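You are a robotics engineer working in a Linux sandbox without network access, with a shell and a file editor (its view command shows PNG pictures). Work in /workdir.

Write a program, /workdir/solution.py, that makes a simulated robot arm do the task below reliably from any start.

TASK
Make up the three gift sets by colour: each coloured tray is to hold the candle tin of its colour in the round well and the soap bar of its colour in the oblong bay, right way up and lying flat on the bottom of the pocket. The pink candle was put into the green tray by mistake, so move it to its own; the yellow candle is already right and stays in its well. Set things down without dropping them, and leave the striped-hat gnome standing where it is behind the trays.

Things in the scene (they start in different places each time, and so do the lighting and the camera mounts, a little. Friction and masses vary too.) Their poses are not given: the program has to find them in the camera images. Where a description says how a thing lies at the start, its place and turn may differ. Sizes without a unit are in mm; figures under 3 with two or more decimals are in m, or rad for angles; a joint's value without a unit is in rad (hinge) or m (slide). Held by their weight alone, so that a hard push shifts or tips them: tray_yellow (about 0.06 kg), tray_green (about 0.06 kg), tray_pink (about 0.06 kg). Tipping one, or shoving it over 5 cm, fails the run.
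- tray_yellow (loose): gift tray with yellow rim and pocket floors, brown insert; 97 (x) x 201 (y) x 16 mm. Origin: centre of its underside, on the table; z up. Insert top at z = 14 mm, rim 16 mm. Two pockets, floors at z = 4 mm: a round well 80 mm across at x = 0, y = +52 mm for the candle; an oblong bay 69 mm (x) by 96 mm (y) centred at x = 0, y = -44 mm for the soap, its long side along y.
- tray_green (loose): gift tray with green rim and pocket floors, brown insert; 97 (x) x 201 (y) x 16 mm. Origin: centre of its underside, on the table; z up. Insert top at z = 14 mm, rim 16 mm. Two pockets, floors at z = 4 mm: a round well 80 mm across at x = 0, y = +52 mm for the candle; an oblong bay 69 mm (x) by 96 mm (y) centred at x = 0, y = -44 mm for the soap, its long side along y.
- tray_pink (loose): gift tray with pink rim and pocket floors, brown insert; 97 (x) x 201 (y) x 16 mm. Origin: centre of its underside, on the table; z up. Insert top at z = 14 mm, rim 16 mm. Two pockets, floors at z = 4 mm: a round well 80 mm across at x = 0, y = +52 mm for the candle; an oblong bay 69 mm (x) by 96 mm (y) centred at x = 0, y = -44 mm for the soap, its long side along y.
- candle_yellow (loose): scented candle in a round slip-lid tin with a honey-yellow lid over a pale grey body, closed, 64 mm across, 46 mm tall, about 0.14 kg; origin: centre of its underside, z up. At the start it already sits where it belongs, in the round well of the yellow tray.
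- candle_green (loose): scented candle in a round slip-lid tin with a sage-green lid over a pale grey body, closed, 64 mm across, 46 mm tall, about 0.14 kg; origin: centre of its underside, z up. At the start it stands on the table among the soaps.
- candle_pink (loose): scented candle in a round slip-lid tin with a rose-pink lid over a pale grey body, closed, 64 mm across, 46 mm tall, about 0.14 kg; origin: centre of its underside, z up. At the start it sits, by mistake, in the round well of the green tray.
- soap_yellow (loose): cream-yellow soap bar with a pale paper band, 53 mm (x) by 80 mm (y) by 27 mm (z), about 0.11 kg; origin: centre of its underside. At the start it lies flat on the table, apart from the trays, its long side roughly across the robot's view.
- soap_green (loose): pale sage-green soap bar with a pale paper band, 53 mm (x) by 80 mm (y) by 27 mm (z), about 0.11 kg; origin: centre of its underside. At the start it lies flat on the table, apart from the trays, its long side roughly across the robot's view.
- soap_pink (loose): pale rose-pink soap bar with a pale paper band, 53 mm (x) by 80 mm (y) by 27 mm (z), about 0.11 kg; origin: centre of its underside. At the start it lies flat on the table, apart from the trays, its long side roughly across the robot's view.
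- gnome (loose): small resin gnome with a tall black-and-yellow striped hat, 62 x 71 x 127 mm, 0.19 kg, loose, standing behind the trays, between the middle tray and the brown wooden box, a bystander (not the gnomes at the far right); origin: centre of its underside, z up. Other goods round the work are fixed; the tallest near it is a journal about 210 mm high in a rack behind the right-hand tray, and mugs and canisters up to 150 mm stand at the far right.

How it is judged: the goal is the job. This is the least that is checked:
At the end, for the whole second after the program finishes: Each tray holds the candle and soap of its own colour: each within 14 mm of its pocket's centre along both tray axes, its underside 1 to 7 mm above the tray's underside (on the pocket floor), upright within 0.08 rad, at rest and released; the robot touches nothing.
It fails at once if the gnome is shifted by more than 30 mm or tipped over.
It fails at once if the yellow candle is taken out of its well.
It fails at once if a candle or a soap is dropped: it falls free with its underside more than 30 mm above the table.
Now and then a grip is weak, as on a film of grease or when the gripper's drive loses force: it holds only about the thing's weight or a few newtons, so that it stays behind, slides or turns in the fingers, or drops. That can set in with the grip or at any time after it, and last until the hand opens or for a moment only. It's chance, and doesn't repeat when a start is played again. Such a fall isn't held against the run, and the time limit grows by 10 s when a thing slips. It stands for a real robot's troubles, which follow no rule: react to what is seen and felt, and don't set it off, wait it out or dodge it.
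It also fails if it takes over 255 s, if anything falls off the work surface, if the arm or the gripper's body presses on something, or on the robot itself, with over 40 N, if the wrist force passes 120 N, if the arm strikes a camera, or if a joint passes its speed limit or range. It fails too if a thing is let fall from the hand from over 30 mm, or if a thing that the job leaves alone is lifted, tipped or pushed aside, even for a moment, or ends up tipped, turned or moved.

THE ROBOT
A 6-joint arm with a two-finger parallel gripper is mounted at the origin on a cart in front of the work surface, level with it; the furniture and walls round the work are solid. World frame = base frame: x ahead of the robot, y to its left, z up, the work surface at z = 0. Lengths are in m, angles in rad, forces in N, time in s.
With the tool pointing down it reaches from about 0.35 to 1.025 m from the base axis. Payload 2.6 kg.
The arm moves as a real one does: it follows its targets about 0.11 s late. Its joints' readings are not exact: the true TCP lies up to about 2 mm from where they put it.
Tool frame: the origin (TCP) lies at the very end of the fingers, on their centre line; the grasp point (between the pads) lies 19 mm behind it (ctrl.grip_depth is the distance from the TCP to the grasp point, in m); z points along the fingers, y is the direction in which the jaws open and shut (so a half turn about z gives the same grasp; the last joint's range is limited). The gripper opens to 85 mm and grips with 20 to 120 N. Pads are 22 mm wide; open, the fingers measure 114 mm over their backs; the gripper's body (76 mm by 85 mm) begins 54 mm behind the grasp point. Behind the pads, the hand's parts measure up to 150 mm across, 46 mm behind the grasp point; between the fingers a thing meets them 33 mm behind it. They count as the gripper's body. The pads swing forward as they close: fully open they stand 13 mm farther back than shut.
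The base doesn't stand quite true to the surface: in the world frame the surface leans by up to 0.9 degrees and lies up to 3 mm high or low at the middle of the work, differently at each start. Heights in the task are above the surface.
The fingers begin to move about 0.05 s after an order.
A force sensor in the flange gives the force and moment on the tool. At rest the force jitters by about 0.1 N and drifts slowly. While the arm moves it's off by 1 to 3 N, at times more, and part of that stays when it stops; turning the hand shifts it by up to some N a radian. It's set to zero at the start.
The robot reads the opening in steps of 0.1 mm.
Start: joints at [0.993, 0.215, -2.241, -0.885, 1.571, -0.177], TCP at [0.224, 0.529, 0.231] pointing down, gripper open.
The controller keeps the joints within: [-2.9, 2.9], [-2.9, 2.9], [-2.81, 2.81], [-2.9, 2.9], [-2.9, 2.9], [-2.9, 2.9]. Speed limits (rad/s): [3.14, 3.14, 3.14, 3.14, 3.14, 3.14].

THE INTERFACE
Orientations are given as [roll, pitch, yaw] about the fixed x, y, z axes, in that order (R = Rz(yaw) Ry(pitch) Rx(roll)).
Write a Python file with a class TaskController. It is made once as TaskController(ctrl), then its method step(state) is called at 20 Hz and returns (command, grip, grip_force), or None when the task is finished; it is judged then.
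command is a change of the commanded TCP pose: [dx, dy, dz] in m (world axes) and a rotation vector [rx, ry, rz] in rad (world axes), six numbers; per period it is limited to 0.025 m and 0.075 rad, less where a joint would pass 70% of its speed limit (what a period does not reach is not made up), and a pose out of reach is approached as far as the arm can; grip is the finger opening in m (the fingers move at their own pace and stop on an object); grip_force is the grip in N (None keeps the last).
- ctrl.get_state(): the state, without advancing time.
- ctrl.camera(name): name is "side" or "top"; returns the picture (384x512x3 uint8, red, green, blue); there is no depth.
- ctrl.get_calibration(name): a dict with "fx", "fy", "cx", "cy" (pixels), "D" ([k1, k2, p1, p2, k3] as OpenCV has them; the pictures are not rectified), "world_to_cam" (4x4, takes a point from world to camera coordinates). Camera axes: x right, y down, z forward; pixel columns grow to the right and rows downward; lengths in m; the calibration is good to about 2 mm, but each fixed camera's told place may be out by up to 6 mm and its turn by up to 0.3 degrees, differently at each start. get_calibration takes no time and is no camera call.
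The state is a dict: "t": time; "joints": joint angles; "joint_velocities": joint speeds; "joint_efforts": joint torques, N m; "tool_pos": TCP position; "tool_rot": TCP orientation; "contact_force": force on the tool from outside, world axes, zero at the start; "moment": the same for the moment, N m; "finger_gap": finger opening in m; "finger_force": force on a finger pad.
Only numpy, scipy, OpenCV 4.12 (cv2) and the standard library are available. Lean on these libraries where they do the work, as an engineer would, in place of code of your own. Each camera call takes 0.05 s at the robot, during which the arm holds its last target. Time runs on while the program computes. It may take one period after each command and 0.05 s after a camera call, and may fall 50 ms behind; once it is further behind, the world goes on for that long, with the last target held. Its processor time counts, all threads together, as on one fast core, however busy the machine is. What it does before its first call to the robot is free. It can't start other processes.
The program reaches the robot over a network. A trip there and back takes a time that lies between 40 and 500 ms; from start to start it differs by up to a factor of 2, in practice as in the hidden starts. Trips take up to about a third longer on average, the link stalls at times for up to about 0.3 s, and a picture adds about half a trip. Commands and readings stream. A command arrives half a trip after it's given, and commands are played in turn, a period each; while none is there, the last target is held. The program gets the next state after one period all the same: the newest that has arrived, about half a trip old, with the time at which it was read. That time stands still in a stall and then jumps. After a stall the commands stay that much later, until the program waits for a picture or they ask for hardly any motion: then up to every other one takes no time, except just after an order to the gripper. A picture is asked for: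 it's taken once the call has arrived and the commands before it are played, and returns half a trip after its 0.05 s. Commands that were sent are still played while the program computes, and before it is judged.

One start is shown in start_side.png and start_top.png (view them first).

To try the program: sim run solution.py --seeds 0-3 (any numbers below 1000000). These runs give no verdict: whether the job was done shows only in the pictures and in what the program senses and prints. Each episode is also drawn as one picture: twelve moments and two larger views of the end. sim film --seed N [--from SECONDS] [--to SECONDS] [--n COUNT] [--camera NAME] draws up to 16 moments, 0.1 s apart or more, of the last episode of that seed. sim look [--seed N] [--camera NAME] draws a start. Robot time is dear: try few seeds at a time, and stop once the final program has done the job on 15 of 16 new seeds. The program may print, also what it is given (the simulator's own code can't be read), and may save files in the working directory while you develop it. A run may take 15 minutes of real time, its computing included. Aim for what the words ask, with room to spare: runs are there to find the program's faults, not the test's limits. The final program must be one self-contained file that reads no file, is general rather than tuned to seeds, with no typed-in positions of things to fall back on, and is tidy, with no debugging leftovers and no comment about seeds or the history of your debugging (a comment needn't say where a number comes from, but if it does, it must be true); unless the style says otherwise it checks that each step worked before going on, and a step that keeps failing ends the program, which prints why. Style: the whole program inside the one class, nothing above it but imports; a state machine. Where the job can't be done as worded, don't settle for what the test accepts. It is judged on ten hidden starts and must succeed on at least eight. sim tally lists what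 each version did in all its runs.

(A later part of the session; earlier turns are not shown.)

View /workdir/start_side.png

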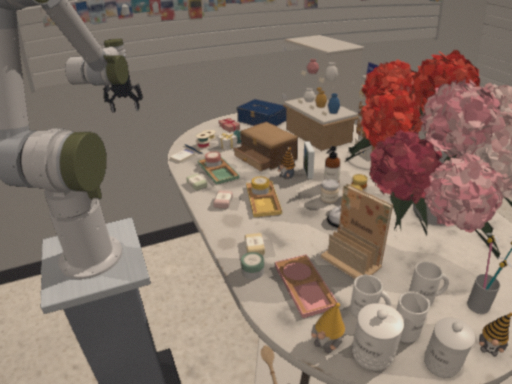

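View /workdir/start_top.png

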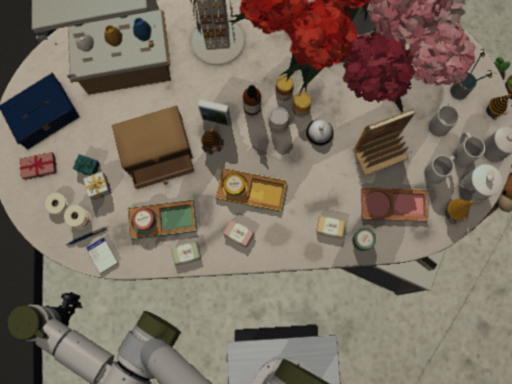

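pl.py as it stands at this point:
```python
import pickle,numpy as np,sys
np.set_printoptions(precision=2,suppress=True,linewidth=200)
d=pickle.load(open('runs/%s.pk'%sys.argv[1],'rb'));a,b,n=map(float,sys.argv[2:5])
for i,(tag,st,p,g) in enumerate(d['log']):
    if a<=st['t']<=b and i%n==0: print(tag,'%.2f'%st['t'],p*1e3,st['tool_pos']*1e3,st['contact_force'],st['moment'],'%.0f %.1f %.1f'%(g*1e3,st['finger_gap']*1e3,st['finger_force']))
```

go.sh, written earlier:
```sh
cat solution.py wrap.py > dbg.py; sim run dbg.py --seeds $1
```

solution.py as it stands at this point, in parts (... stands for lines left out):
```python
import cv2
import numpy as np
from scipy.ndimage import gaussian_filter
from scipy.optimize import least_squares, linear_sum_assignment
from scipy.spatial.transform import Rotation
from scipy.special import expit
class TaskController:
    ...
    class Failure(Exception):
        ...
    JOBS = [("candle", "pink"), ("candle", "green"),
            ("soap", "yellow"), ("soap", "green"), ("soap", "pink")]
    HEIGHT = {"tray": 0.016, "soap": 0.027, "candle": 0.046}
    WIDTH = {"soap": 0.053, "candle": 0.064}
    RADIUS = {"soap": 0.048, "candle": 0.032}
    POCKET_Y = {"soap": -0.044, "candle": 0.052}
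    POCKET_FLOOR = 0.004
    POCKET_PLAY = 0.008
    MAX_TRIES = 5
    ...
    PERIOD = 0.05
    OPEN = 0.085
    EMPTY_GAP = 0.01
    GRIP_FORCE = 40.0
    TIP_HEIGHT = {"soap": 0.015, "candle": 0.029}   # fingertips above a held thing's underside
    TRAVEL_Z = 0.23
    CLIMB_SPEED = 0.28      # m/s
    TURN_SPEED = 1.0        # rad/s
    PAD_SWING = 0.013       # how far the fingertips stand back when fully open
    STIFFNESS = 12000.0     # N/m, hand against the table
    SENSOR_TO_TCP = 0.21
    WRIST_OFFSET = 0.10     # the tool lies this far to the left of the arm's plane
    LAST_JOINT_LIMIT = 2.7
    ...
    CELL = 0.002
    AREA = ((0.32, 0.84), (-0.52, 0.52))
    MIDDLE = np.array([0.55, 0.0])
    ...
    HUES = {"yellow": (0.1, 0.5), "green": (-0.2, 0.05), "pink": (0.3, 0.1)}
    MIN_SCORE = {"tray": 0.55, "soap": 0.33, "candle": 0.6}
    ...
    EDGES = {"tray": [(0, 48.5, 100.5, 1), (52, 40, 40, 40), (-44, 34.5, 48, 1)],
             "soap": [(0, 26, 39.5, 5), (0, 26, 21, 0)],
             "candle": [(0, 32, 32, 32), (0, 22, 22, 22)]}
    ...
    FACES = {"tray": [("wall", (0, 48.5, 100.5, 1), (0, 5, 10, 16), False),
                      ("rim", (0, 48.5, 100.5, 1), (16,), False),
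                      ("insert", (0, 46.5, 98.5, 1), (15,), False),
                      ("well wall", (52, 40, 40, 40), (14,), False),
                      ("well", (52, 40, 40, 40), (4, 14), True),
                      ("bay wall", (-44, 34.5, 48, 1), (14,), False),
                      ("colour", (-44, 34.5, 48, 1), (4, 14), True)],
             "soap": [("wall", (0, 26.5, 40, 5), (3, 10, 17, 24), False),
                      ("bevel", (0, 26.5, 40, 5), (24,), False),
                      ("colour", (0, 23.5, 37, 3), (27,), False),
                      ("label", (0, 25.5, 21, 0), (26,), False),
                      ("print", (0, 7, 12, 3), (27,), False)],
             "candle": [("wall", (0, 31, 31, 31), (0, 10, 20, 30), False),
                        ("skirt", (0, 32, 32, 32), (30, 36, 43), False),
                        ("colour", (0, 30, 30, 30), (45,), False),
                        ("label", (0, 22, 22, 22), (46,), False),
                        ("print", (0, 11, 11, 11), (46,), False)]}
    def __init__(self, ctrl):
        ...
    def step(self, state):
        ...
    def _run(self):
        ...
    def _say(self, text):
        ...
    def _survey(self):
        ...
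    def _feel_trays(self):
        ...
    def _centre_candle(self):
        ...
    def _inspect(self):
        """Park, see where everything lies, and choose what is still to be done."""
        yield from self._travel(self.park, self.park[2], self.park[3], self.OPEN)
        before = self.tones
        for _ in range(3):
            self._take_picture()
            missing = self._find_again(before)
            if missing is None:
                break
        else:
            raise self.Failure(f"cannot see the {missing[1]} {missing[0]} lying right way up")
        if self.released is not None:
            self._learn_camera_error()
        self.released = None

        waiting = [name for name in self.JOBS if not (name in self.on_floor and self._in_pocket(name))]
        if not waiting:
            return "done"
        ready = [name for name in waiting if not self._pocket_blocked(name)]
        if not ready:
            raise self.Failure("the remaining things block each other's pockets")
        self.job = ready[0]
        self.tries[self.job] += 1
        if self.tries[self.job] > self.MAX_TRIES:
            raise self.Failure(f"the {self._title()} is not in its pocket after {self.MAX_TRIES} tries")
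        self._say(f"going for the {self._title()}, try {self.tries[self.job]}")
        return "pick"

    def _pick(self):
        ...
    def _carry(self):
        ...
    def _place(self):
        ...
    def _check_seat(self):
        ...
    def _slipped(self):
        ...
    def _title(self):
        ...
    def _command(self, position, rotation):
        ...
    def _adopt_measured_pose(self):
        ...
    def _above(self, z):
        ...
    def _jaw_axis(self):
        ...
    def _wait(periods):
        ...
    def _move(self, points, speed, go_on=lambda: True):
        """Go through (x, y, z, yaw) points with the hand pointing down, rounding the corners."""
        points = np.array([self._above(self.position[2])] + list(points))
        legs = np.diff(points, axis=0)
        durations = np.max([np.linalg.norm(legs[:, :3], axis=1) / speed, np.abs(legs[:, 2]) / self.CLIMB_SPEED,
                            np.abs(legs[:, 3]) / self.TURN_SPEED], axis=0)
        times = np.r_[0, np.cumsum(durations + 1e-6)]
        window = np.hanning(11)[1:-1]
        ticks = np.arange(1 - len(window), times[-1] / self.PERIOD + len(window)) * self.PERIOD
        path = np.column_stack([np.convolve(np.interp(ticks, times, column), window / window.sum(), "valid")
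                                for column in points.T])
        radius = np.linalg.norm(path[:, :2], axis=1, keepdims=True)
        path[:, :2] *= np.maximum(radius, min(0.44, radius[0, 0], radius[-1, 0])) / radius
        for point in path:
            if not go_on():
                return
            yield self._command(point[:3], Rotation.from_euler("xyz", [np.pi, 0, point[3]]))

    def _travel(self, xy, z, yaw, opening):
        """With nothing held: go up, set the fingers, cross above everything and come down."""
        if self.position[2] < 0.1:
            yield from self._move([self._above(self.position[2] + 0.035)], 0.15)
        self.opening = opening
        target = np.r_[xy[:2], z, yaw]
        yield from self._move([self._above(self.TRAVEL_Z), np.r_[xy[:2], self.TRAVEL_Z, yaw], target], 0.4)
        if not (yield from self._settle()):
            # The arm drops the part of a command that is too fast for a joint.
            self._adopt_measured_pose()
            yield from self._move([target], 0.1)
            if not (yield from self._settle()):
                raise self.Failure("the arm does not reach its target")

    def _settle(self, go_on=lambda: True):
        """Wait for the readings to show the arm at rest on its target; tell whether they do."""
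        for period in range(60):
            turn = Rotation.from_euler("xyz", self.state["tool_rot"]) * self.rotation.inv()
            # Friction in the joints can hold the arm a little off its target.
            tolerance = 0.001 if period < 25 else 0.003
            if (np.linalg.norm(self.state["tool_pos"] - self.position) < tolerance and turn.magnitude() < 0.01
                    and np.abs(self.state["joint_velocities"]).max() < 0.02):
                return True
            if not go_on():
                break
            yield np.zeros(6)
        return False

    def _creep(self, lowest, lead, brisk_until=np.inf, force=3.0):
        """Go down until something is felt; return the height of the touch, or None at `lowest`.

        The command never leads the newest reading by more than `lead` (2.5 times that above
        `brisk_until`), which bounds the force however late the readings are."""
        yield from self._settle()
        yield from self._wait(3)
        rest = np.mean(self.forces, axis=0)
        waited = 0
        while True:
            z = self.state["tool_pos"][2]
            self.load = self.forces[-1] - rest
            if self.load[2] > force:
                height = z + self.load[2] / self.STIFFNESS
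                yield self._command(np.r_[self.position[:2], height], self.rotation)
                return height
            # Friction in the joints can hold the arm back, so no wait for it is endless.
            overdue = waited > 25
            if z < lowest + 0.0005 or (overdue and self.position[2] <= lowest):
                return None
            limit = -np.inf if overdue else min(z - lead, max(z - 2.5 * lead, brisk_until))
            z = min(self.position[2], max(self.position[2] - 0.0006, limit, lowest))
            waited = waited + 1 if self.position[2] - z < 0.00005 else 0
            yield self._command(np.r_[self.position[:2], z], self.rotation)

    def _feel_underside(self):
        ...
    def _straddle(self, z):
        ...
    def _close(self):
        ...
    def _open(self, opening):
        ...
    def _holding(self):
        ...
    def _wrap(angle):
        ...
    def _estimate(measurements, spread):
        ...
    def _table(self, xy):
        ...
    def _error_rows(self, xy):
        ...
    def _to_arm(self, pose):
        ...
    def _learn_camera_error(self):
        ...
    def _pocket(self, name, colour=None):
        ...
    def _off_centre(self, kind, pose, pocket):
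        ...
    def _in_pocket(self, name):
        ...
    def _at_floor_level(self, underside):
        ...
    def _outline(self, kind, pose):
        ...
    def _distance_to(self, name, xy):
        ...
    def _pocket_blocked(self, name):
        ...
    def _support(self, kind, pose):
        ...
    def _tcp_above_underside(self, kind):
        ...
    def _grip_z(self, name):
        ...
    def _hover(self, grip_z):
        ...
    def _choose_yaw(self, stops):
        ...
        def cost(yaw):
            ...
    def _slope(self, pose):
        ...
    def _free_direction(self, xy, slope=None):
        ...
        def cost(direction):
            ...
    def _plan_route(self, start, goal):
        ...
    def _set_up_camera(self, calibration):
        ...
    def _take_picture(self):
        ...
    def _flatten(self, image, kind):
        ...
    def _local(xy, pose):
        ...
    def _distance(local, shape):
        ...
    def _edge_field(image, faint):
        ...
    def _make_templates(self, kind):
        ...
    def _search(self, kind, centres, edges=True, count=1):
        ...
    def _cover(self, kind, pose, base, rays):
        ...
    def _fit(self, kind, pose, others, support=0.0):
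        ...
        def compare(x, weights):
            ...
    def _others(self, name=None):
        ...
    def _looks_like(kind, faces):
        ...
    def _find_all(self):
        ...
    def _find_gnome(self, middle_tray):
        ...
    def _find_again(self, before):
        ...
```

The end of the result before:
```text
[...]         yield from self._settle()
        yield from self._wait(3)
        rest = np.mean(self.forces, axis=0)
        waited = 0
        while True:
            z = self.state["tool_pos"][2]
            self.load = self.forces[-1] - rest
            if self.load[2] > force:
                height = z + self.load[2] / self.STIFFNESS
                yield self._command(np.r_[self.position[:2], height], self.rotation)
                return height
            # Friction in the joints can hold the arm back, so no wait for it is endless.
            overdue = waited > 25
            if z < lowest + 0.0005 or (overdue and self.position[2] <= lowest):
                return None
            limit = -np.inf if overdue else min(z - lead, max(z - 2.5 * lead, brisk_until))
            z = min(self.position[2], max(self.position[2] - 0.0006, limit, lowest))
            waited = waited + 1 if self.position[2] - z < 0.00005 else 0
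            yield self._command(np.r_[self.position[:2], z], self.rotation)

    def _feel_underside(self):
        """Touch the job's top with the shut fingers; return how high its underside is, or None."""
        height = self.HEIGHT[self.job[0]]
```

```bash
cd /workdir; python3 - <<'E'
s=open('solution.py').read()
a='''        The command never leads the newest reading by more than `lead` (2.5 times that above
        `brisk_until`), which bounds the force however late the readings are."""'''
assert a in s
s=s.replace(a,'''        The command waits whenever it leads the newest reading by `lead` (2.5 times that above
        `brisk_until`), which keeps the force low although the readings are late."""''')
a='''        radius = np.linalg.norm(path[:, :2]'''
s=s.replace(a,'''        # Swing wide of the base, where the elbow would reach its limit.\n'''+a)
open('solution.py','w').write(s)
E
md5sum solution.py; sim run solution.py --seeds 2000-2007 | grep -v "try 1"
```

```text
639d1ebeadc1699db27f32d4c6c5dc37  solution.py
seed 2000: ran (164.33 s, 4.04 s of it while the program computed)
  peaks (forces smoothed over 0.04 s; joint_speed as a share of its limit): {'wrist_N': 11.77, 'joint_speed': 0.48}
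  printed:
    [161.8 s] all three gift sets are made up; nothing moved is over 2.7 mm off centre
seed 2001: ran (207.11 s, 5.23 s of it while the program computed)
  peaks (forces smoothed over 0.04 s; joint_speed as a share of its limit): {'wrist_N': 17.18, 'joint_speed': 0.53}
  printed:
    [ 89.6 s] the green candle slipped
    [ 93.7 s] going for the green candle, try 2
    [104.2 s] the green candle slipped
    [108.3 s] going for the green candle, try 3
    [204.2 s] all three gift sets are made up; nothing moved is over 2.3 mm off centre
seed 2002: ran (178.67 s, 4.43 s of it while the program computed)
  peaks (forces smoothed over 0.04 s; joint_speed as a share of its limit): {'wrist_N': 11.87, 'joint_speed': 0.46}
  printed:
    [175.9 s] all three gift sets are made up; nothing moved is over 2.6 mm off centre
seed 2003: ran (199.12 s, 5.67 s of it while the program computed)
  peaks (forces smoothed over 0.04 s; joint_speed as a share of its limit): {'wrist_N': 15.47, 'joint_speed': 0.59}
  printed:
    [ 61.5 s] the pink candle slipped
    [ 65.5 s] going for the pink candle, try 2
    [121.5 s] the yellow soap slipped
    [126.7 s] going for the yellow soap, try 2
    [196.3 s] all three gift sets are made up; nothing moved is over 1.8 mm off centre
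seed 2004: ran (240.07 s, 4.08 s of it while the program computed)
  peaks (forces smoothed over 0.04 s; joint_speed as a share of its limit): {'wrist_N': 8.63, 'joint_speed': 0.54}
  printed:
    [237.2 s] all three gift sets are made up; nothing moved is over 3.6 mm off centre
seed 2005: ran (199.54 s, 5.19 s of it while the program computed)
  peaks (forces smoothed over 0.04 s; joint_speed as a share of its limit): {'wrist_N': 13.32, 'joint_speed': 0.48}
  printed:
    [119.5 s] the yellow soap slipped
    [124.3 s] going for the yellow soap, try 2
    [196.6 s] all three gift sets are made up; nothing moved is over 2.7 mm off centre
seed 2006: ran (178.01 s, 3.98 s of it while the program computed)
  peaks (forces smoothed over 0.04 s; joint_speed as a share of its limit): {'wrist_N': 25.08, 'joint_speed': 0.48}
  printed:
    [156.2 s] the pink soap touched 7 mm early
    [175.5 s] all three gift sets are made up; nothing moved is over 2.4 mm off centre
seed 2007: ran (186.69 s, 4.72 s of it while the program computed)
  peaks (forces smoothed over 0.04 s; joint_speed as a share of its limit): {'wrist_N': 12.69, 'joint_speed': 0.51}
  printed:
    [183.8 s] all three gift sets are made up; nothing moved is over 0.9 mm off centre
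seed 2000 drawn, picture: /workdir/pics/film_25_2000.png
seed 2001 drawn, picture: /workdir/pics/film_25_2001.png
seed 2002 drawn, picture: /workdir/pics/film_25_2002.png
seed 2003 drawn, picture: /workdir/pics/film_25_2003.png
seed 2004 drawn, picture: /workdir/pics/film_25_2004.png
seed 2005 drawn, picture: /workdir/pics/film_25_2005.png
seed 2006 drawn, picture: /workdir/pics/film_25_2006.png
seed 2007 drawn, picture: /workdir/pics/film_25_2007.png
8 run
```

```bash
cd /workdir; sh go.sh 2004-2004 > o.txt; cat o.txt; F=$(grep ' log ' o.txt | awk '{print $2}'); python3 pl.py $F 0 22 5
```

```text
seed 2004: ran (242.87 s, 4.88 s of it while the program computed)
  peaks (forces smoothed over 0.04 s; joint_speed as a share of its limit): {'wrist_N': 8.86, 'joint_speed': 0.54}
  printed:
    [ 15.8 s]   touch 17.7 above lowest, z=7.7
    [ 28.7 s]   touch 14.4 above lowest, z=6.4
    [ 40.9 s]   touch 15.3 above lowest, z=6.5
    [ 53.9 s]   close True gap 61.7 f 44
    [ 64.4 s]   close True gap 62.3 f 44
    [ 70.7 s]   look 1.10s None off [333.1, 330.3, 629.6, 254.6, 144.1] traymove [0.4, 0.3, 0.5]
    [ 70.7 s]   seen-released [0.1 1.4 0. ] err [ 0.1  1.4 -0.  -0. ] plane [ 3. -4.  2.]
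    [ 70.7 s] going for the pink candle, try 1
    [ 83.3 s]   close True gap 62.1 f 44
    [100.0 s]   touch 12.0 above lowest, z=32.2
    [104.6 s]   look 1.00s None off [3.4, 330.3, 629.7, 254.6, 144.1] traymove [0.0, 0.1, 0.1]
    [104.6 s]   seen-released [3.2 1.  0. ] err [ 1.6  1.  -3.3  0.5] plane [ 3. -4.  2.]
    [104.6 s] going for the green candle, try 1
    [117.4 s]   close True gap 61.7 f 44
    [134.5 s]   touch 11.8 above lowest, z=30.8
    [139.9 s]   look 1.02s None off [3.4, 2.0, 629.7, 254.7, 144.1] traymove [0.0, 0.1, 0.0]
    [139.9 s]   seen-released [1.1 1.7 0.2] err [ 2.   1.2 -3.2  1.5] plane [ 3. -4.  2.]
    [139.9 s] going for the yellow soap, try 1
    [150.2 s]   close True gap 51.4 f 45
    [168.7 s]   touch 11.4 above lowest, z=18.5
    [174.9 s]   look 1.04s None off [3.4, 2.0, 1.0, 254.7, 144.1] traymove [0.2, 0.0, 0.0]
    [174.9 s]   seen-released [ 0.7  0.3 -0.7] err [ 2.1  1.3 -2.9  1.5] plane [ 3. -4.  2.]
    [174.9 s] going for the green soap, try 1
    [186.0 s]   close True gap 51.4 f 45
    [202.6 s]   touch 11.2 above lowest, z=18.5
    [208.3 s]   look 0.97s None off [3.4, 2.0, 0.9, 2.3, 144.1] traymove [0.0, 0.0, 0.0]
    [208.3 s]   seen-released [-0.   2.2  0.4] err [ 2.1  1.3 -2.9  1.6] plane [ 3. -4.  2.]
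    [208.3 s] going for the pink soap, try 1
    [219.1 s]   close True gap 51.4 f 45
    [234.9 s]   touch 11.5 above lowest, z=19.9
    [239.6 s]   look 1.04s None off [3.4, 2.0, 0.9, 2.3, 1.1] traymove [0.0, 0.0, 0.1]
    [239.6 s]   seen-released [0.1 1.1 0.3] err [ 2.1  1.3 -3.   1.6] plane [ 3. -4.  2.]
    [239.6 s] all three gift sets are made up; nothing moved is over 3.4 mm off centre
    log 219464456
seed 2004 drawn, picture: /workdir/pics/film_26_2004.png
1 run
Traceback (most recent call last):
  File "/workdir/pl.py", line 5, in <module>
    if a<=st['t']<=b and i%n==0: print(tag,'%.2f'%st['t'],p*1e3,st['tool_pos']*1e3,st['contact_force'],st['moment'],'%.0f %.1f %.1f'%(g*1e3,st['finger_gap']*1e3,st['finger_force']))
                                                          ~^~~~
TypeError: unsupported operand type(s) for *: 'NoneType' and 'float'
```

```bash
cd /workdir; python3 pl.py 219464456 3.5 16 4; python3 pl.py 219464456 84 100.5 5
```

```text
 3.65 [511.73 223.77  75.78] [467.05 272.95 234.92] [ 0.87 -3.21 -0.77] [-0.03 -0.01 -0.08] 0 0.0 0.0
 3.77 [511.73 223.77  28.84] [493.41 244.49 229.26] [-1.31 -3.18 -0.52] [-0.09 -0.03 -0.07] 0 0.0 0.0
 4.04 [511.73 223.77  17.05] [516.02 225.64 173.42] [ 0.59 -3.2   0.07] [-0.02  0.02 -0.07] 0 0.0 0.0
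 4.23 [511.73 223.77  17.  ] [512.09 223.98 121.59] [-1.48 -3.64 -5.58] [-0.08  0.1  -0.08] 0 0.0 0.0
 4.44 [511.73 223.77  17.  ] [520.12 226.74 110.75] [-0.1  -1.93  2.48] [ 0.02 -0.05 -0.07] 0 0.0 0.0
 4.65 [511.73 223.77  17.  ] [513.24 224.64  48.81] [-0.63 -2.23 -1.08] [-0.04  0.04 -0.06] 0 0.0 0.0
 4.83 [511.73 223.77  17.  ] [511.88 224.54  21.75] [-0.17 -3.   -0.78] [-0.01  0.   -0.08] 0 0.0 0.0
 5.00 [511.73 223.77  17.  ] [513.41 224.98  20.3 ] [-0.14 -2.6  -0.21] [ 0.    0.01 -0.09] 0 0.0 0.0
 5.23 [511.73 223.77  17.  ] [512.99 224.78  19.22] [-0.04 -3.15 -0.48] [ 0.    0.   -0.08] 0 0.0 0.0
creep 5.42 [511.73 223.77  17.  ] [512.6  224.53  18.41] [-0.18 -2.88 -0.15] [-0.01  0.01 -0.08] 0 0.0 0.0
creep 5.64 [511.73 223.77  17.  ] [512.44 224.52  18.14] [-0.17 -2.53 -0.16] [-0.    0.   -0.08] 0 0.0 0.0
creep 5.85 [511.73 223.77  17.  ] [512.43 224.43  18.09] [ 0.05 -2.55  0.26] [-0.01  0.   -0.08] 0 0.0 0.0
creep 6.02 [511.73 223.77  17.  ] [512.45 224.35  18.08] [-0.41 -2.61 -0.05] [-0.01  0.   -0.08] 0 0.0 0.0
creep 6.19 [511.73 223.77  17.  ] [512.45 224.35  18.08] [-0.13 -2.78 -0.06] [-0.01  0.   -0.08] 0 0.0 0.0
creep 6.44 [511.73 223.77  17.  ] [512.77 224.42  18.21] [-0.24 -2.9   0.26] [-0.01 -0.01 -0.07] 0 0.0 0.0
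creep 6.63 [511.73 223.77  17.  ] [512.81 224.44  18.23] [-0.65 -2.88  0.24] [-0.   -0.   -0.08] 0 0.0 0.0
creep 6.84 [511.73 223.77  16.2 ] [512.78 224.44  18.2 ] [-0.55 -2.74  0.04] [-0.01 -0.   -0.08] 0 0.0 0.0
creep 7.04 [511.73 223.77  16.2 ] [512.8  224.44  18.21] [-0.45 -2.73 -0.09] [-0.    0.01 -0.08] 0 0.0 0.0
creep 7.17 [511.73 223.77  16.2 ] [512.79 224.44  18.2 ] [-0.22 -2.86  0.03] [-0.    0.   -0.08] 0 0.0 0.0
creep 7.45 [511.73 223.77  16.19] [512.85 224.46  18.19] [-0.42 -2.89  0.1 ] [-0.01 -0.   -0.08] 0 0.0 0.0
creep 7.63 [511.73 223.77  15.16] [512.45 224.37  17.2 ] [-0.31 -2.37 -0.37] [-0.    0.   -0.08] 0 0.0 0.0
creep 7.84 [511.73 223.77  15.16] [512.49 224.37  17.24] [-0.18 -2.46 -0.19] [-0.    0.01 -0.08] 0 0.0 0.0
creep 8.04 [511.73 223.77  15.16] [512.49 224.36  17.23] [-0.29 -2.39 -0.35] [ 0.    0.01 -0.07] 0 0.0 0.0
creep 8.23 [511.73 223.77  14.87] [512.78 224.52  16.87] [-0.43 -2.41 -0.29] [-0.   -0.   -0.08] 0 0.0 0.0
creep 8.45 [511.73 223.77  14.25] [512.51 224.71  16.31] [-0.56 -3.01 -0.44] [-0.01  0.01 -0.08] 0 0.0 0.0
creep 8.65 [511.73 223.77  14.25] [512.5  224.71  16.3 ] [-0.38 -2.51 -0.06] [ 0.    0.   -0.08] 0 0.0 0.0
creep 8.82 [511.73 223.77  14.25] [512.51 224.71  16.3 ] [-0.57 -2.52 -0.  ] [-0.    0.   -0.08] 0 0.0 0.0
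creep 8.97 [511.73 223.77  14.19] [512.58 224.76  16.19] [-0.19 -2.15 -0.01] [-0.    0.   -0.08] 0 0.0 0.0
creep 9.24 [511.73 223.77  13.21] [512.16 224.63  15.22] [-0.38 -2.75 -0.74] [-0.    0.02 -0.07] 0 0.0 0.0
creep 9.44 [511.73 223.77  13.21] [512.15 224.63  15.23] [-0.14 -2.77 -0.6 ] [-0.    0.02 -0.08] 0 0.0 0.0
creep 9.59 [511.73 223.77  13.21] [512.55 224.71  15.4 ] [-0.19 -2.62 -0.24] [-0.    0.01 -0.08] 0 0.0 0.0
creep 9.85 [511.73 223.77  12.33] [512.38 224.65  14.33] [ 0.29 -2.97 -0.98] [-0.    0.02 -0.08] 0 0.0 0.0
creep 10.03 [511.73 223.77  12.27] [512.47 224.69  14.32] [ 0.28 -2.98 -0.63] [-0.01  0.02 -0.08] 0 0.0 0.0
creep 10.22 [511.73 223.77  12.27] [512.46 224.7   14.32] [ 0.19 -2.93 -0.54] [ 0.    0.02 -0.08] 0 0.0 0.0
creep 10.38 [511.73 223.77  12.27] [512.45 224.71  14.32] [-0.02 -2.67 -0.46] [-0.    0.01 -0.08] 0 0.0 0.0
creep 10.64 [511.73 223.77  11.19] [512.11 224.62  13.23] [ 0.09 -3.17 -0.45] [-0.    0.01 -0.08] 0 0.0 0.0
creep 10.85 [511.73 223.77  11.19] [512.49 224.7   13.37] [ 0.34 -2.54 -0.69] [-0.    0.02 -0.07] 0 0.0 0.0
creep 11.03 [511.73 223.77  11.19] [512.47 224.71  13.36] [ 0.07 -2.15 -0.93] [ 0.    0.02 -0.07] 0 0.0 0.0
creep 11.22 [511.73 223.77  11.18] [512.57 224.76  13.18] [ 0.23 -1.8   0.15] [-0.    0.01 -0.06] 0 0.0 0.0
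creep 11.43 [511.73 223.77  10.27] [512.43 224.69  12.28] [-0.02 -2.41 -0.28] [ 0.    0.01 -0.06] 0 0.0 0.0
creep 11.57 [511.73 223.77  10.27] [512.43 224.71  12.29] [-0.22 -2.4  -0.62] [ 0.    0.01 -0.07] 0 0.0 0.0
creep 11.84 [511.73 223.77  10.27] [512.43 224.7   12.29] [-0.16 -2.38 -0.49] [-0.    0.01 -0.07] 0 0.0 0.0
creep 12.05 [511.73 223.77   9.43] [512.09 224.73  11.43] [-0.   -3.18 -0.65] [-0.01  0.03 -0.08] 0 0.0 0.0
creep 12.24 [511.73 223.77   9.2 ] [512.4  224.82  11.37] [ 0.15 -3.1  -0.07] [-0.01  0.01 -0.09] 0 0.0 0.0
creep 12.45 [511.73 223.77   9.2 ] [512.47 224.84  11.4 ] [-0.25 -2.93 -0.22] [ 0.    0.01 -0.09] 0 0.0 0.0
creep 12.64 [511.73 223.77   9.2 ] [512.45 224.85  11.38] [-0.43 -2.91 -0.54] [-0.01  0.02 -0.09] 0 0.0 0.0
creep 12.72 [511.73 223.77   8.95] [512.47 224.86  10.95] [ 0.25 -3.29  0.21] [-0.01  0.01 -0.09] 0 0.0 0.0
creep 13.00 [511.73 223.77   8.24] [512.38 224.83  10.26] [-0.3  -3.01 -0.05] [-0.01  0.01 -0.09] 0 0.0 0.0
creep 13.21 [511.73 223.77   8.24] [512.38 224.83  10.25] [ 0.12 -3.05  0.1 ] [-0.01  0.   -0.08] 0 0.0 0.0
creep 13.43 [511.73 223.77   8.24] [512.38 224.82  10.25] [-0.04 -3.16 -0.23] [-0.    0.01 -0.08] 0 0.0 0.0
creep 13.63 [511.73 223.77   7.16] [511.96 224.73   9.16] [ 0.24 -2.92  0.17] [-0.01  0.   -0.08] 0 0.0 0.0
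creep 13.82 [511.73 223.77   7.16] [512.46 224.86   9.36] [-0.24 -2.54  0.6 ] [-0.01 -0.01 -0.09] 0 0.0 0.0
creep 14.03 [511.73 223.77   7.16] [512.44 224.86   9.35] [-0.48 -2.79  0.19] [-0.01 -0.   -0.09] 0 0.0 0.0
creep 14.25 [511.73 223.77   7.16] [512.54 224.88   9.16] [-0.26 -2.66  0.54] [-0.   -0.02 -0.09] 0 0.0 0.0
creep 14.37 [511.73 223.77   6.23] [512.33 224.8    8.23] [-0.03 -3.    0.54] [-0.02 -0.01 -0.08] 0 0.0 0.0
creep 14.65 [511.73 223.77   6.23] [512.4  224.82   8.25] [-0.03 -2.57  0.66] [-0.02 -0.01 -0.08] 0 0.0 0.0
creep 14.85 [511.73 223.77   6.23] [512.39 224.83   8.24] [ 0.08 -2.65  0.33] [-0.01 -0.   -0.08] 0 0.0 0.0
creep 15.03 [511.73 223.77   5.87] [512.28 224.8    7.87] [ 0.02 -2.88  0.46] [-0.01 -0.   -0.09] 0 0.0 0.0
creep 15.21 [511.73 223.77   5.43] [512.42 224.85   7.44] [-0.04 -2.85  1.12] [-0.03  0.08 -0.08] 0 0.0 0.5
creep 15.43 [511.73 223.77   5.43] [512.47 224.86   7.44] [-0.33 -3.17  1.48] [-0.04  0.07 -0.08] 0 0.0 0.5
creep 15.60 [511.73 223.77   5.43] [512.47 224.86   7.44] [-0.22 -2.95  1.09] [-0.03  0.07 -0.07] 0 0.0 0.5
 15.81 [511.73 223.77   7.86] [512.72 224.93   7.35] [-2.05 -3.05  7.81] [-0.12  0.49 -0.07] 0 0.0 3.8
 15.97 [511.73 223.77  17.61] [512.8  224.95   7.34] [-2.63 -3.3   8.38] [-0.15  0.54 -0.07] 0 0.0 4.2
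 84.24 [637.35  16.37  60.97] [638.23  14.59  32.42] [-1.5   1.44 -2.32] [-0.01  0.04  0.06] 0 63.0 17.2
 84.51 [637.35  16.37  60.97] [639.94  14.43  55.25] [-0.61  1.71 -2.1 ] [-0.03  0.02  0.04] 0 63.0 17.2
 84.73 [637.35  16.37  60.97] [639.23  14.49  62.51] [-0.38  0.61 -2.31] [-0.04  0.02  0.02] 0 63.0 17.2
 85.01 [637.35  16.37  60.97] [638.59  14.59  62.01] [-0.65  1.29 -1.9 ] [-0.03  0.01  0.04] 0 63.0 17.2
 85.22 [637.35  16.37  60.97] [638.61  14.59  62.02] [-0.78  1.34 -2.04] [-0.03  0.    0.04] 0 63.0 17.2
 85.48 [636.78  17.28  60.98] [638.62  14.6   62.05] [-0.66  1.8  -2.11] [-0.03  0.01  0.04] 0 63.0 17.2
 85.72 [621.43  42.03  61.09] [638.62  14.59  62.03] [-0.89  1.47 -2.17] [-0.04  0.02  0.03] 0 63.0 17.5
 86.01 [595.17  84.35  61.27] [638.63  14.59  62.05] [-0.61  1.37 -2.1 ] [-0.03  0.01  0.04] 0 63.0 17.9
 86.21 [568.81 126.83  61.46] [636.79  14.96  61.18] [ 0.21  0.28 -2.03] [-0.1  -0.05  0.03] 0 63.0 17.9
 86.51 [542.45 169.32  61.65] [617.43  47.6   61.92] [-0.88  1.38 -1.22] [-0.04 -0.02  0.02] 0 63.0 17.9
 86.67 [517.39 212.32  61.83] [599.82  77.07  62.24] [-1.22  0.1  -0.72] [-0.02 -0.    0.03] 0 63.0 17.9
 86.97 [503.39 259.73  61.98] [569.48 126.66  62.72] [ 0.23  0.44 -1.71] [-0.02  0.01  0.02] 0 63.0 17.9
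 87.24 [494.23 304.51  62.1 ] [540.59 173.33  63.07] [-0.87  1.09 -2.57] [-0.03  0.01  0.03] 0 63.0 17.9
 87.50 [491.88 316.    62.14] [515.72 218.2   63.18] [-0.46  0.31 -2.44] [-0.04  0.04  0.03] 0 63.0 17.9
 87.73 [491.88 316.    62.14] [502.43 262.42  65.04] [-0.34  1.88 -1.22] [-0.01 -0.01  0.03] 0 63.0 17.9
 88.00 [491.88 316.    62.14] [494.46 307.41  67.2 ] [-0.32  1.19 -0.91] [0.07 0.02 0.01] 0 63.0 17.9
 88.22 [491.88 316.    62.14] [493.   314.19  64.27] [-0.39  2.11 -1.8 ] [-0.02  0.01  0.03] 0 63.0 17.9
 88.49 [491.88 316.    62.14] [493.09 314.25  63.36] [-0.48  1.37 -1.39] [-0.01  0.    0.03] 0 63.0 17.9
 88.67 [491.88 316.    62.14] [493.16 314.25  63.27] [-0.58  1.52 -1.48] [-0.01  0.    0.04] 0 63.0 17.9
 88.98 [491.88 316.    59.25] [493.21 314.26  63.25] [-0.53  1.44 -1.59] [-0.02  0.    0.03] 0 63.0 17.9
 89.18 [491.88 316.    48.22] [493.21 314.26  63.24] [-0.52  1.65 -1.48] [-0.02  0.02  0.03] 0 63.0 17.9
creep 89.49 [491.88 316.    47.14] [493.22 314.27  63.25] [-0.44  1.29 -1.42] [-0.01  0.01  0.04] 0 63.0 17.9
creep 89.67 [491.88 316.    47.14] [492.31 314.23  60.82] [ 0.07  0.44 -0.13] [ 0.01 -0.01  0.02] 0 63.0 17.9
creep 89.97 [491.88 316.    47.14] [492.1  313.94  48.  ] [-1.21  0.96 -2.37] [-0.02  0.01  0.04] 0 63.0 17.9
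creep 90.26 [491.88 316.    47.14] [492.95 314.3   47.87] [-1.13  1.42 -2.17] [-0.03  0.02  0.04] 0 63.0 17.9
creep 90.46 [491.88 316.    47.14] [493.03 314.35  47.97] [-1.02  1.11 -2.06] [-0.03  0.01  0.04] 0 63.0 17.9
creep 90.76 [491.88 316.    47.14] [493.02 314.35  47.96] [-0.73  1.03 -2.19] [-0.03  0.01  0.04] 0 63.0 17.9
creep 91.00 [491.88 316.    44.74] [493.03 314.35  47.97] [-0.63  1.26 -2.02] [-0.03  0.02  0.04] 0 63.0 17.9
creep 91.26 [491.88 316.    44.22] [493.2  314.42  48.15] [-0.48  0.88 -2.39] [-0.03  0.01  0.03] 0 63.0 17.9
creep 91.50 [491.88 316.    44.22] [493.2  314.42  48.14] [-0.55  0.69 -2.12] [-0.04  0.03  0.04] 0 63.0 17.9
creep 91.74 [491.88 316.    43.02] [493.08 314.35  46.26] [-0.82  1.15 -1.65] [-0.01  0.01  0.03] 0 63.0 17.9
creep 92.01 [491.88 316.    41.75] [493.27 314.44  45.6 ] [-0.45  0.95 -0.95] [-0.   -0.01  0.02] 0 63.0 17.9
creep 92.25 [491.88 316.    41.67] [493.17 314.41  45.42] [-0.22  0.53 -1.16] [-0.01  0.    0.02] 0 63.0 17.9
creep 92.47 [491.88 316.    40.32] [493.04 314.24  43.92] [-0.89  0.72 -1.56] [-0.04  0.01  0.03] 0 63.0 17.9
creep 92.68 [491.88 316.    38.9 ] [493.1  314.25  42.7 ] [-1.01  1.16 -1.5 ] [-0.02  0.01  0.04] 0 63.0 17.9
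creep 92.98 [491.88 316.    38.9 ] [493.14 314.24  42.73] [-0.45  0.69 -1.63] [-0.02  0.01  0.04] 0 63.0 17.9
creep 93.26 [491.88 316.    37.1 ] [493.18 314.26  40.56] [-0.25  0.82 -1.75] [-0.01  0.    0.02] 0 63.0 17.9
creep 93.47 [491.88 316.    36.08] [493.23 314.27  39.96] [-0.12  1.47 -1.67] [-0.02  0.    0.03] 0 63.0 17.9
creep 93.74 [491.88 316.    36.08] [493.19 314.27  39.93] [-0.11  1.67 -1.8 ] [-0.02  0.01  0.03] 0 63.0 17.9
creep 94.00 [491.88 316.    34.17] [493.04 314.22  37.52] [ 0.03  2.17 -2.25] [-0.02  0.01  0.03] 0 63.0 17.9
creep 94.25 [491.88 316.    33.3 ] [493.18 314.24  37.13] [-0.77  1.85 -1.84] [-0.03  0.01  0.04] 0 63.0 17.9
creep 94.48 [491.88 316.    33.3 ] [493.17 314.27  37.13] [-0.43  2.17 -2.29] [-0.03  0.02  0.04] 0 63.0 17.9
creep 94.72 [491.88 316.    33.14] [493.16 314.25  35.15] [-0.49  1.39 -1.64] [-0.02  0.01  0.05] 0 63.0 17.9
creep 95.00 [491.88 316.    32.7 ] [493.11 314.22  34.28] [-1.08  1.15 -2.09] [-0.02  0.01  0.04] 0 63.0 17.9
creep 95.10 [491.88 316.    32.7 ] [493.14 314.25  34.33] [-1.06  0.91 -2.02] [-0.03  0.02  0.04] 0 63.0 17.9
creep 95.51 [491.88 316.    32.7 ] [493.14 314.24  34.33] [-1.12  1.   -2.44] [-0.04  0.03  0.04] 0 63.0 17.9
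creep 95.75 [491.88 316.    32.45] [493.   314.37  33.95] [-0.91  0.84 -1.84] [-0.02  0.01  0.04] 0 63.0 17.9
creep 95.95 [491.88 316.    31.97] [493.29 314.46  33.82] [-0.69  0.99 -2.43] [-0.03  0.01  0.04] 0 63.0 17.9
creep 96.26 [491.88 316.    31.97] [493.29 314.49  33.81] [-1.05  0.61 -2.52] [-0.04  0.02  0.03] 0 63.0 17.9
creep 96.51 [491.88 316.    31.96] [493.22 314.45  33.46] [-0.76  1.16 -2.25] [-0.05  0.02  0.03] 0 63.0 17.9
creep 96.72 [491.88 316.    31.6 ] [493.15 314.42  33.12] [-1.04  1.19 -2.02] [-0.03  0.01  0.04] 0 63.0 17.9
creep 97.00 [491.88 316.    31.6 ] [493.15 314.42  33.12] [-0.86  1.09 -1.99] [-0.03  0.01  0.04] 0 63.0 17.9
creep 97.18 [491.88 316.    31.6 ] [493.31 314.18  33.13] [-0.74  1.08 -1.91] [-0.03  0.02  0.03] 0 63.0 17.9
creep 97.50 [491.88 316.    31.09] [493.19 314.12  32.61] [-0.52  0.94 -1.62] [-0.03  0.01  0.03] 0 63.0 17.9
creep 97.72 [491.88 316.    31.09] [493.18 314.12  32.6 ] [-0.51  0.89 -1.96] [-0.02  0.01  0.03] 0 63.0 17.9
creep 97.99 [491.88 316.    31.09] [493.19 314.12  32.61] [-0.57  1.03 -1.75] [-0.03  0.    0.03] 0 63.0 17.9
creep 98.25 [491.88 316.    30.83] [493.49 314.24  32.36] [-0.58  1.18 -1.25] [-0.03  0.01  0.03] 0 63.0 17.9
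creep 98.51 [491.88 316.    30.83] [493.48 314.25  32.36] [-0.87  1.09 -1.23] [-0.03  0.01  0.03] 0 63.0 17.9
creep 98.74 [491.88 316.    30.83] [493.49 314.24  32.33] [-0.48  1.21 -0.53] [-0.04  0.05  0.03] 0 63.0 18.0
creep 98.98 [491.88 316.    30.69] [493.58 314.24  32.19] [-0.78  1.26  0.38] [-0.03  0.01  0.03] 0 63.0 18.1
creep 99.25 [491.88 316.    30.67] [493.59 314.24  32.17] [-0.2   1.04  0.31] [-0.03 -0.03  0.03] 0 63.0 18.1
creep 99.51 [491.88 316.    30.61] [493.61 314.23  32.11] [-0.17  1.03  0.67] [-0.02 -0.1   0.04] 0 63.0 18.2
creep 99.74 [491.88 316.    30.46] [493.56 314.21  31.96] [0.09 1.29 0.92] [-0.02 -0.11  0.03] 0 63.0 18.3
creep 100.00 [491.88 316.    32.17] [493.53 314.2   31.91] [0.32 1.19 1.03] [-0.02 -0.1   0.02] 0 63.0 18.3
 100.22 [491.88 316.    32.17] [493.47 314.18  31.79] [0.49 1.27 0.87] [-0.02 -0.1   0.03] 78 63.0 18.4
 100.42 [491.88 316.    32.17] [493.42 314.15  31.61] [0.53 1.28 0.81] [-0.02 -0.12  0.02] 78 63.0 18.6
```

```bash
cd /workdir; python3 - <<'E'
s=open('solution.py').read()
def rep(a,b,n=1):
    global s
    assert s.count(a)==n,(s.count(a),a)
    s=s.replace(a,b)
def between(a,b,new):
    global s
    i=s.index(a);j=s.index(b,i);s=s[:i]+new+s[j:]
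between("        if not (yield from self._settle()):\n            # The arm drops","    def _creep(",'''        if not (yield from self._settle()):
            # Commands are relative, so the pose kept here can get out of step with the arm's.
            self._adopt_measured_pose()
            yield from self._move([target], 0.1)
            yield from self._settle()
            if np.linalg.norm(self.state["tool_pos"] - self.position) > 0.004:
                raise self.Failure("the arm does not reach its target")

    def _settle(self, go_on=lambda: True):
        """Wait for the readings to show the arm at rest; tell whether it is on its target."""
        for period in range(60):
            turn = Rotation.from_euler("xyz", self.state["tool_rot"]) * self.rotation.inv()
            there = np.linalg.norm(self.state["tool_pos"] - self.position) < 0.001 and turn.magnitude() < 0.01
            still = np.abs(self.state["joint_velocities"]).max() < 0.02
            if still and there:
                return True
            if (still and period > 28) or not go_on():
                break
            yield np.zeros(6)
        return False

''')
rep('''        waited = 0
        while True:''','''        slack = np.clip(self.state["tool_pos"][2] - self.position[2], -0.002, 0.002)
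        waited = 0
        while True:''')
rep("min(z - lead, max(z - 2.5 * lead, brisk_until))","min(z - lead, max(z - 2.5 * lead, brisk_until)) - slack")
rep("if z < lowest + 0.0005 or","if z - slack < lowest + 0.0005 or")
open('solution.py','w').write(s)
E
sh go.sh 2004-2004
```

```text
seed 2004: ran (190.76 s, 4.67 s of it while the program computed)
  peaks (forces smoothed over 0.04 s; joint_speed as a share of its limit): {'wrist_N': 12.32, 'joint_speed': 0.55}
  printed:
    [ 11.3 s]   touch 17.8 above lowest, z=7.8
    [ 19.2 s]   touch 14.7 above lowest, z=6.8
    [ 26.1 s]   touch 14.8 above lowest, z=6.4
    [ 36.2 s]   close True gap 61.9 f 44
    [ 44.8 s]   close True gap 62.3 f 44
    [ 52.4 s]   look 1.38s None off [333.3, 331.1, 629.9, 254.9, 143.9] traymove [0.1, 0.2, 0.5]
    [ 52.4 s]   seen-released [1.4 0.3 0. ] err [ 1.4  0.3  0.  -0. ] plane [ 3.2 -2.   2.2]
    [ 52.4 s] going for the pink candle, try 1
    [ 62.2 s]   close True gap 62.1 f 44
    [ 73.4 s]   touch 11.2 above lowest, z=31.5
    [ 77.8 s]   look 1.05s None off [2.0, 331.1, 629.9, 254.9, 143.9] traymove [0.0, 0.0, 0.0]
    [ 77.8 s]   seen-released [ 1.2  1.6 -0. ] err [ 1.9  0.2 -1.2  0.2] plane [ 3.2 -2.   2.2]
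    [ 77.8 s] going for the green candle, try 1
    [ 91.6 s]   close True gap 61.7 f 44
    [104.6 s]   touch 10.1 above lowest, z=29.4
    [109.8 s]   look 1.19s None off [2.0, 1.5, 629.9, 254.9, 143.9] traymove [0.0, 0.1, 0.0]
    [109.8 s]   seen-released [-0.3  1.5  0.1] err [ 1.8  0.1 -1.3 -0.1] plane [ 3.2 -2.   2.2]
    [109.8 s] going for the yellow soap, try 1
    [118.0 s]   close True gap 51.4 f 46
    [132.7 s]   touch 10.1 above lowest, z=17.2
    [138.6 s]   look 1.05s None off [2.0, 1.5, 2.6, 255.0, 143.9] traymove [0.1, 0.0, 0.0]
    [138.6 s]   seen-released [-1.8 -1.6  1. ] err [ 1.7  0.  -1.9 -0.2] plane [ 3.2 -2.   2.2]
    [138.6 s] going for the green soap, try 1
    [147.2 s]   close True gap 51.4 f 46
    [158.9 s]   touch 9.7 above lowest, z=17.2
    [164.2 s]   look 1.02s None off [2.1, 1.5, 2.4, 2.8, 143.9] traymove [0.0, 0.1, 0.0]
    [164.2 s]   seen-released [-0.5  2.6  0.3] err [ 1.7 -0.  -1.9 -0.2] plane [ 3.2 -2.   2.2]
    [164.2 s] going for the pink soap, try 1
    [172.6 s]   close True gap 51.4 f 45
    [183.3 s]   touch 10.1 above lowest, z=18.6
    [187.8 s]   look 1.05s None off [2.0, 1.5, 2.3, 2.9, 1.7] traymove [0.0, 0.0, 0.2]
    [187.8 s]   seen-released [0.2 1.7 0.6] err [ 1.7  0.  -2.  -0.1] plane [ 3.2 -2.   2.2]
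    [187.8 s] all three gift sets are made up; nothing moved is over 2.9 mm off centre
    log 219971748
seed 2004 drawn, picture: /workdir/pics/film_27_2004.png
1 run
```

```bash
cd /workdir; python3 - <<'E'
import pickle,numpy as np
np.set_printoptions(precision=1,suppress=True)
L=pickle.load(open('runs/219971748.pk','rb'))['log'];L=[l for l in L if l[2] is not None]
i=0;tot=0
while i<len(L):
    j=i
    while j+1<len(L) and np.allclose(L[j+1][2],L[i][2],atol=1e-7): j+=1
    if j-i>=24: print('%.1f'%L[i][1]['t'],j-i,L[i][0],L[j][0],(L[j][1]['tool_pos']-L[j][2])*1e3,L[j][2]*1e3)
    if j-i>=8: tot+=j-i
    i=j+1
print(tot*.05,sum(l[0]=='creep' for l in L)*.05)
E
```

```text
4.2 29   [0.8 0.7 1.3] [511.8 223.8  17. ]
6.1 27  creep [-0.1  0.5 -0. ] [511.8 223.8  17. ]
30.1 34  creep [-0.1  0.2 -0.1] [ 404.4 -215.4   43. ]
34.5 48 creep  [0.2 0.2 0.1] [ 404.4 -215.4   25.2]
37.5 59  creep [-0.   0.3 -0.2] [ 404.4 -215.4   43. ]
43.1 48 creep  [0.1 0.  0.2] [ 404.4 -215.4   25.2]
49.9 29   [ 0.5 -2.6 -0.2] [223.7 528.5 230.2]
56.5 30  creep [0.3 0.2 0.3] [636.2  17.2  47.1]
60.6 32 creep  [ 0.6 -0.   0.5] [636.2  17.2  29.3]
82.0 29   [0.3 2.  0.4] [ 404.4 -215.3   43. ]
84.0 61  creep [-0.8  0.8 -0.3] [ 404.4 -215.3   43. ]
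89.9 34 creep  [-0.3  0.1  0.4] [ 404.4 -215.3   25.2]
95.1 30   [-1.   0.9 -0.4] [636.3  21.   61.3]
97.4 32  creep [-0.8  0.9 -0.4] [636.3  21.   46.3]
113.2 29  creep [-0.5  0.9 -0.2] [390.7 234.6  25. ]
116.3 35 creep  [-0.4  0.8  0.1] [390.7 234.6  14.8]
119.0 30   [-0.9  0.7 -0.4] [390.7 234.6  61.8]
124.6 30   [-0.9  0.9 -0.3] [ 512.2 -388.2   60.1]
126.9 32  creep [-0.8  0.7 -0.3] [ 512.2 -388.2   29.1]
142.8 28  creep [ 0.1  0.6 -0. ] [ 413.1 -100.5   24.2]
145.8 28 creep  [-0.5  0.5  0.1] [ 413.1 -100.5   14. ]
150.3 30   [-0.9  0.9 -0.3] [649.2 -73.9  49.5]
152.5 33  creep [-0.7  0.8 -0.4] [649.2 -73.9  29.5]
168.0 32  creep [-0.1  0.9  0.3] [461.8  73.3  24.5]
171.0 32 creep  [-0.6  0.6  0. ] [461.8  73.3  14.2]
176.9 33  creep [-0.8  0.9 -0.3] [509.8 223.4  30.5]
72.65 64.25
```

```bash
cd /workdir; python3 - <<'E'
s=open('solution.py').read()
def rep(a,b,n=1):
    global s
    assert s.count(a)==n,(s.count(a),a)
    s=s.replace(a,b)
rep("def _travel(self, xy, z, yaw, opening):","def _travel(self, xy, z, yaw, opening, tolerance=0.0016):")
rep("        if not (yield from self._settle()):\n","        if not (yield from self._settle(tolerance=tolerance)):\n")
rep("self.position) > 0.004:","self.position) > 0.005:")
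rep("def _settle(self, go_on=lambda: True):","def _settle(self, go_on=lambda: True, tolerance=0.0016):")
rep('''            there = np.linalg.norm(self.state["tool_pos"] - self.position) < 0.001 and turn.magnitude() < 0.01
''','''            error = (self.state["tool_pos"] - self.position) * [1, 1, 1.5]      # height matters most
            there = np.linalg.norm(error) < tolerance and turn.magnitude() < 0.01
''')
rep("self.park[2], self.park[3], self.OPEN)","self.park[2], self.park[3], self.OPEN, tolerance=0.005)")
open('solution.py','w').write(s)
E
md5sum solution.py; sim run solution.py --seeds 3000-3007 | grep -v -e "try 1" -e printed
```

```text
d201eccf7e44175c2494095c6c5e5ca6  solution.py
seed 3000: ran (154.15 s, 4.28 s of it while the program computed)
  peaks (forces smoothed over 0.04 s; joint_speed as a share of its limit): {'wrist_N': 15.91, 'joint_speed': 0.54}
    [151.5 s] all three gift sets are made up; nothing moved is over 1.4 mm off centre
seed 3001: ran (158.72 s, 4.13 s of it while the program computed)
  peaks (forces smoothed over 0.04 s; joint_speed as a share of its limit): {'wrist_N': 14.91, 'joint_speed': 0.52}
    [156.1 s] all three gift sets are made up; nothing moved is over 1.7 mm off centre
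seed 3002: ran (190.27 s, 4.41 s of it while the program computed)
  peaks (forces smoothed over 0.04 s; joint_speed as a share of its limit): {'wrist_N': 20.44, 'joint_speed': 0.43}
    [121.1 s] the yellow soap touched 7 mm early
    [187.4 s] all three gift sets are made up; nothing moved is over 2.1 mm off centre
seed 3003: ran (173.78 s, 4.78 s of it while the program computed)
  peaks (forces smoothed over 0.04 s; joint_speed as a share of its limit): {'wrist_N': 13.43, 'joint_speed': 0.53}
    [ 80.6 s] the green candle slipped
    [ 85.5 s] going for the green candle, try 2
    [171.2 s] all three gift sets are made up; nothing moved is over 1.1 mm off centre
seed 3004: ran (184.54 s, 4.47 s of it while the program computed)
  peaks (forces smoothed over 0.04 s; joint_speed as a share of its limit): {'wrist_N': 19.45, 'joint_speed': 0.49}
    [115.4 s] the yellow soap touched 5 mm early
    [181.7 s] all three gift sets are made up; nothing moved is over 2.6 mm off centre
seed 3005: ran (184.25 s, 4.41 s of it while the program computed)
  peaks (forces smoothed over 0.04 s; joint_speed as a share of its limit): {'wrist_N': 14.49, 'joint_speed': 0.53}
    [181.3 s] all three gift sets are made up; nothing moved is over 3.6 mm off centre
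seed 3006: ran (173.96 s, 4.33 s of it while the program computed)
  peaks (forces smoothed over 0.04 s; joint_speed as a share of its limit): {'wrist_N': 14.3, 'joint_speed': 0.58}
    [171.4 s] all three gift sets are made up; nothing moved is over 2.8 mm off centre
seed 3007: ran (174.02 s, 4.24 s of it while the program computed)
  peaks (forces smoothed over 0.04 s; joint_speed as a share of its limit): {'wrist_N': 15.33, 'joint_speed': 0.56}
    [171.1 s] all three gift sets are made up; nothing moved is over 4.8 mm off centre
seed 3000 drawn, picture: /workdir/pics/film_35_3000.png
seed 3001 drawn, picture: /workdir/pics/film_35_3001.png
seed 3002 drawn, picture: /workdir/pics/film_35_3002.png
seed 3003 drawn, picture: /workdir/pics/film_35_3003.png
seed 3004 drawn, picture: /workdir/pics/film_35_3004.png
seed 3005 drawn, picture: /workdir/pics/film_35_3005.png
seed 3006 drawn, picture: /workdir/pics/film_35_3006.png
seed 3007 drawn, picture: /workdir/pics/film_35_3007.png
8 run
```

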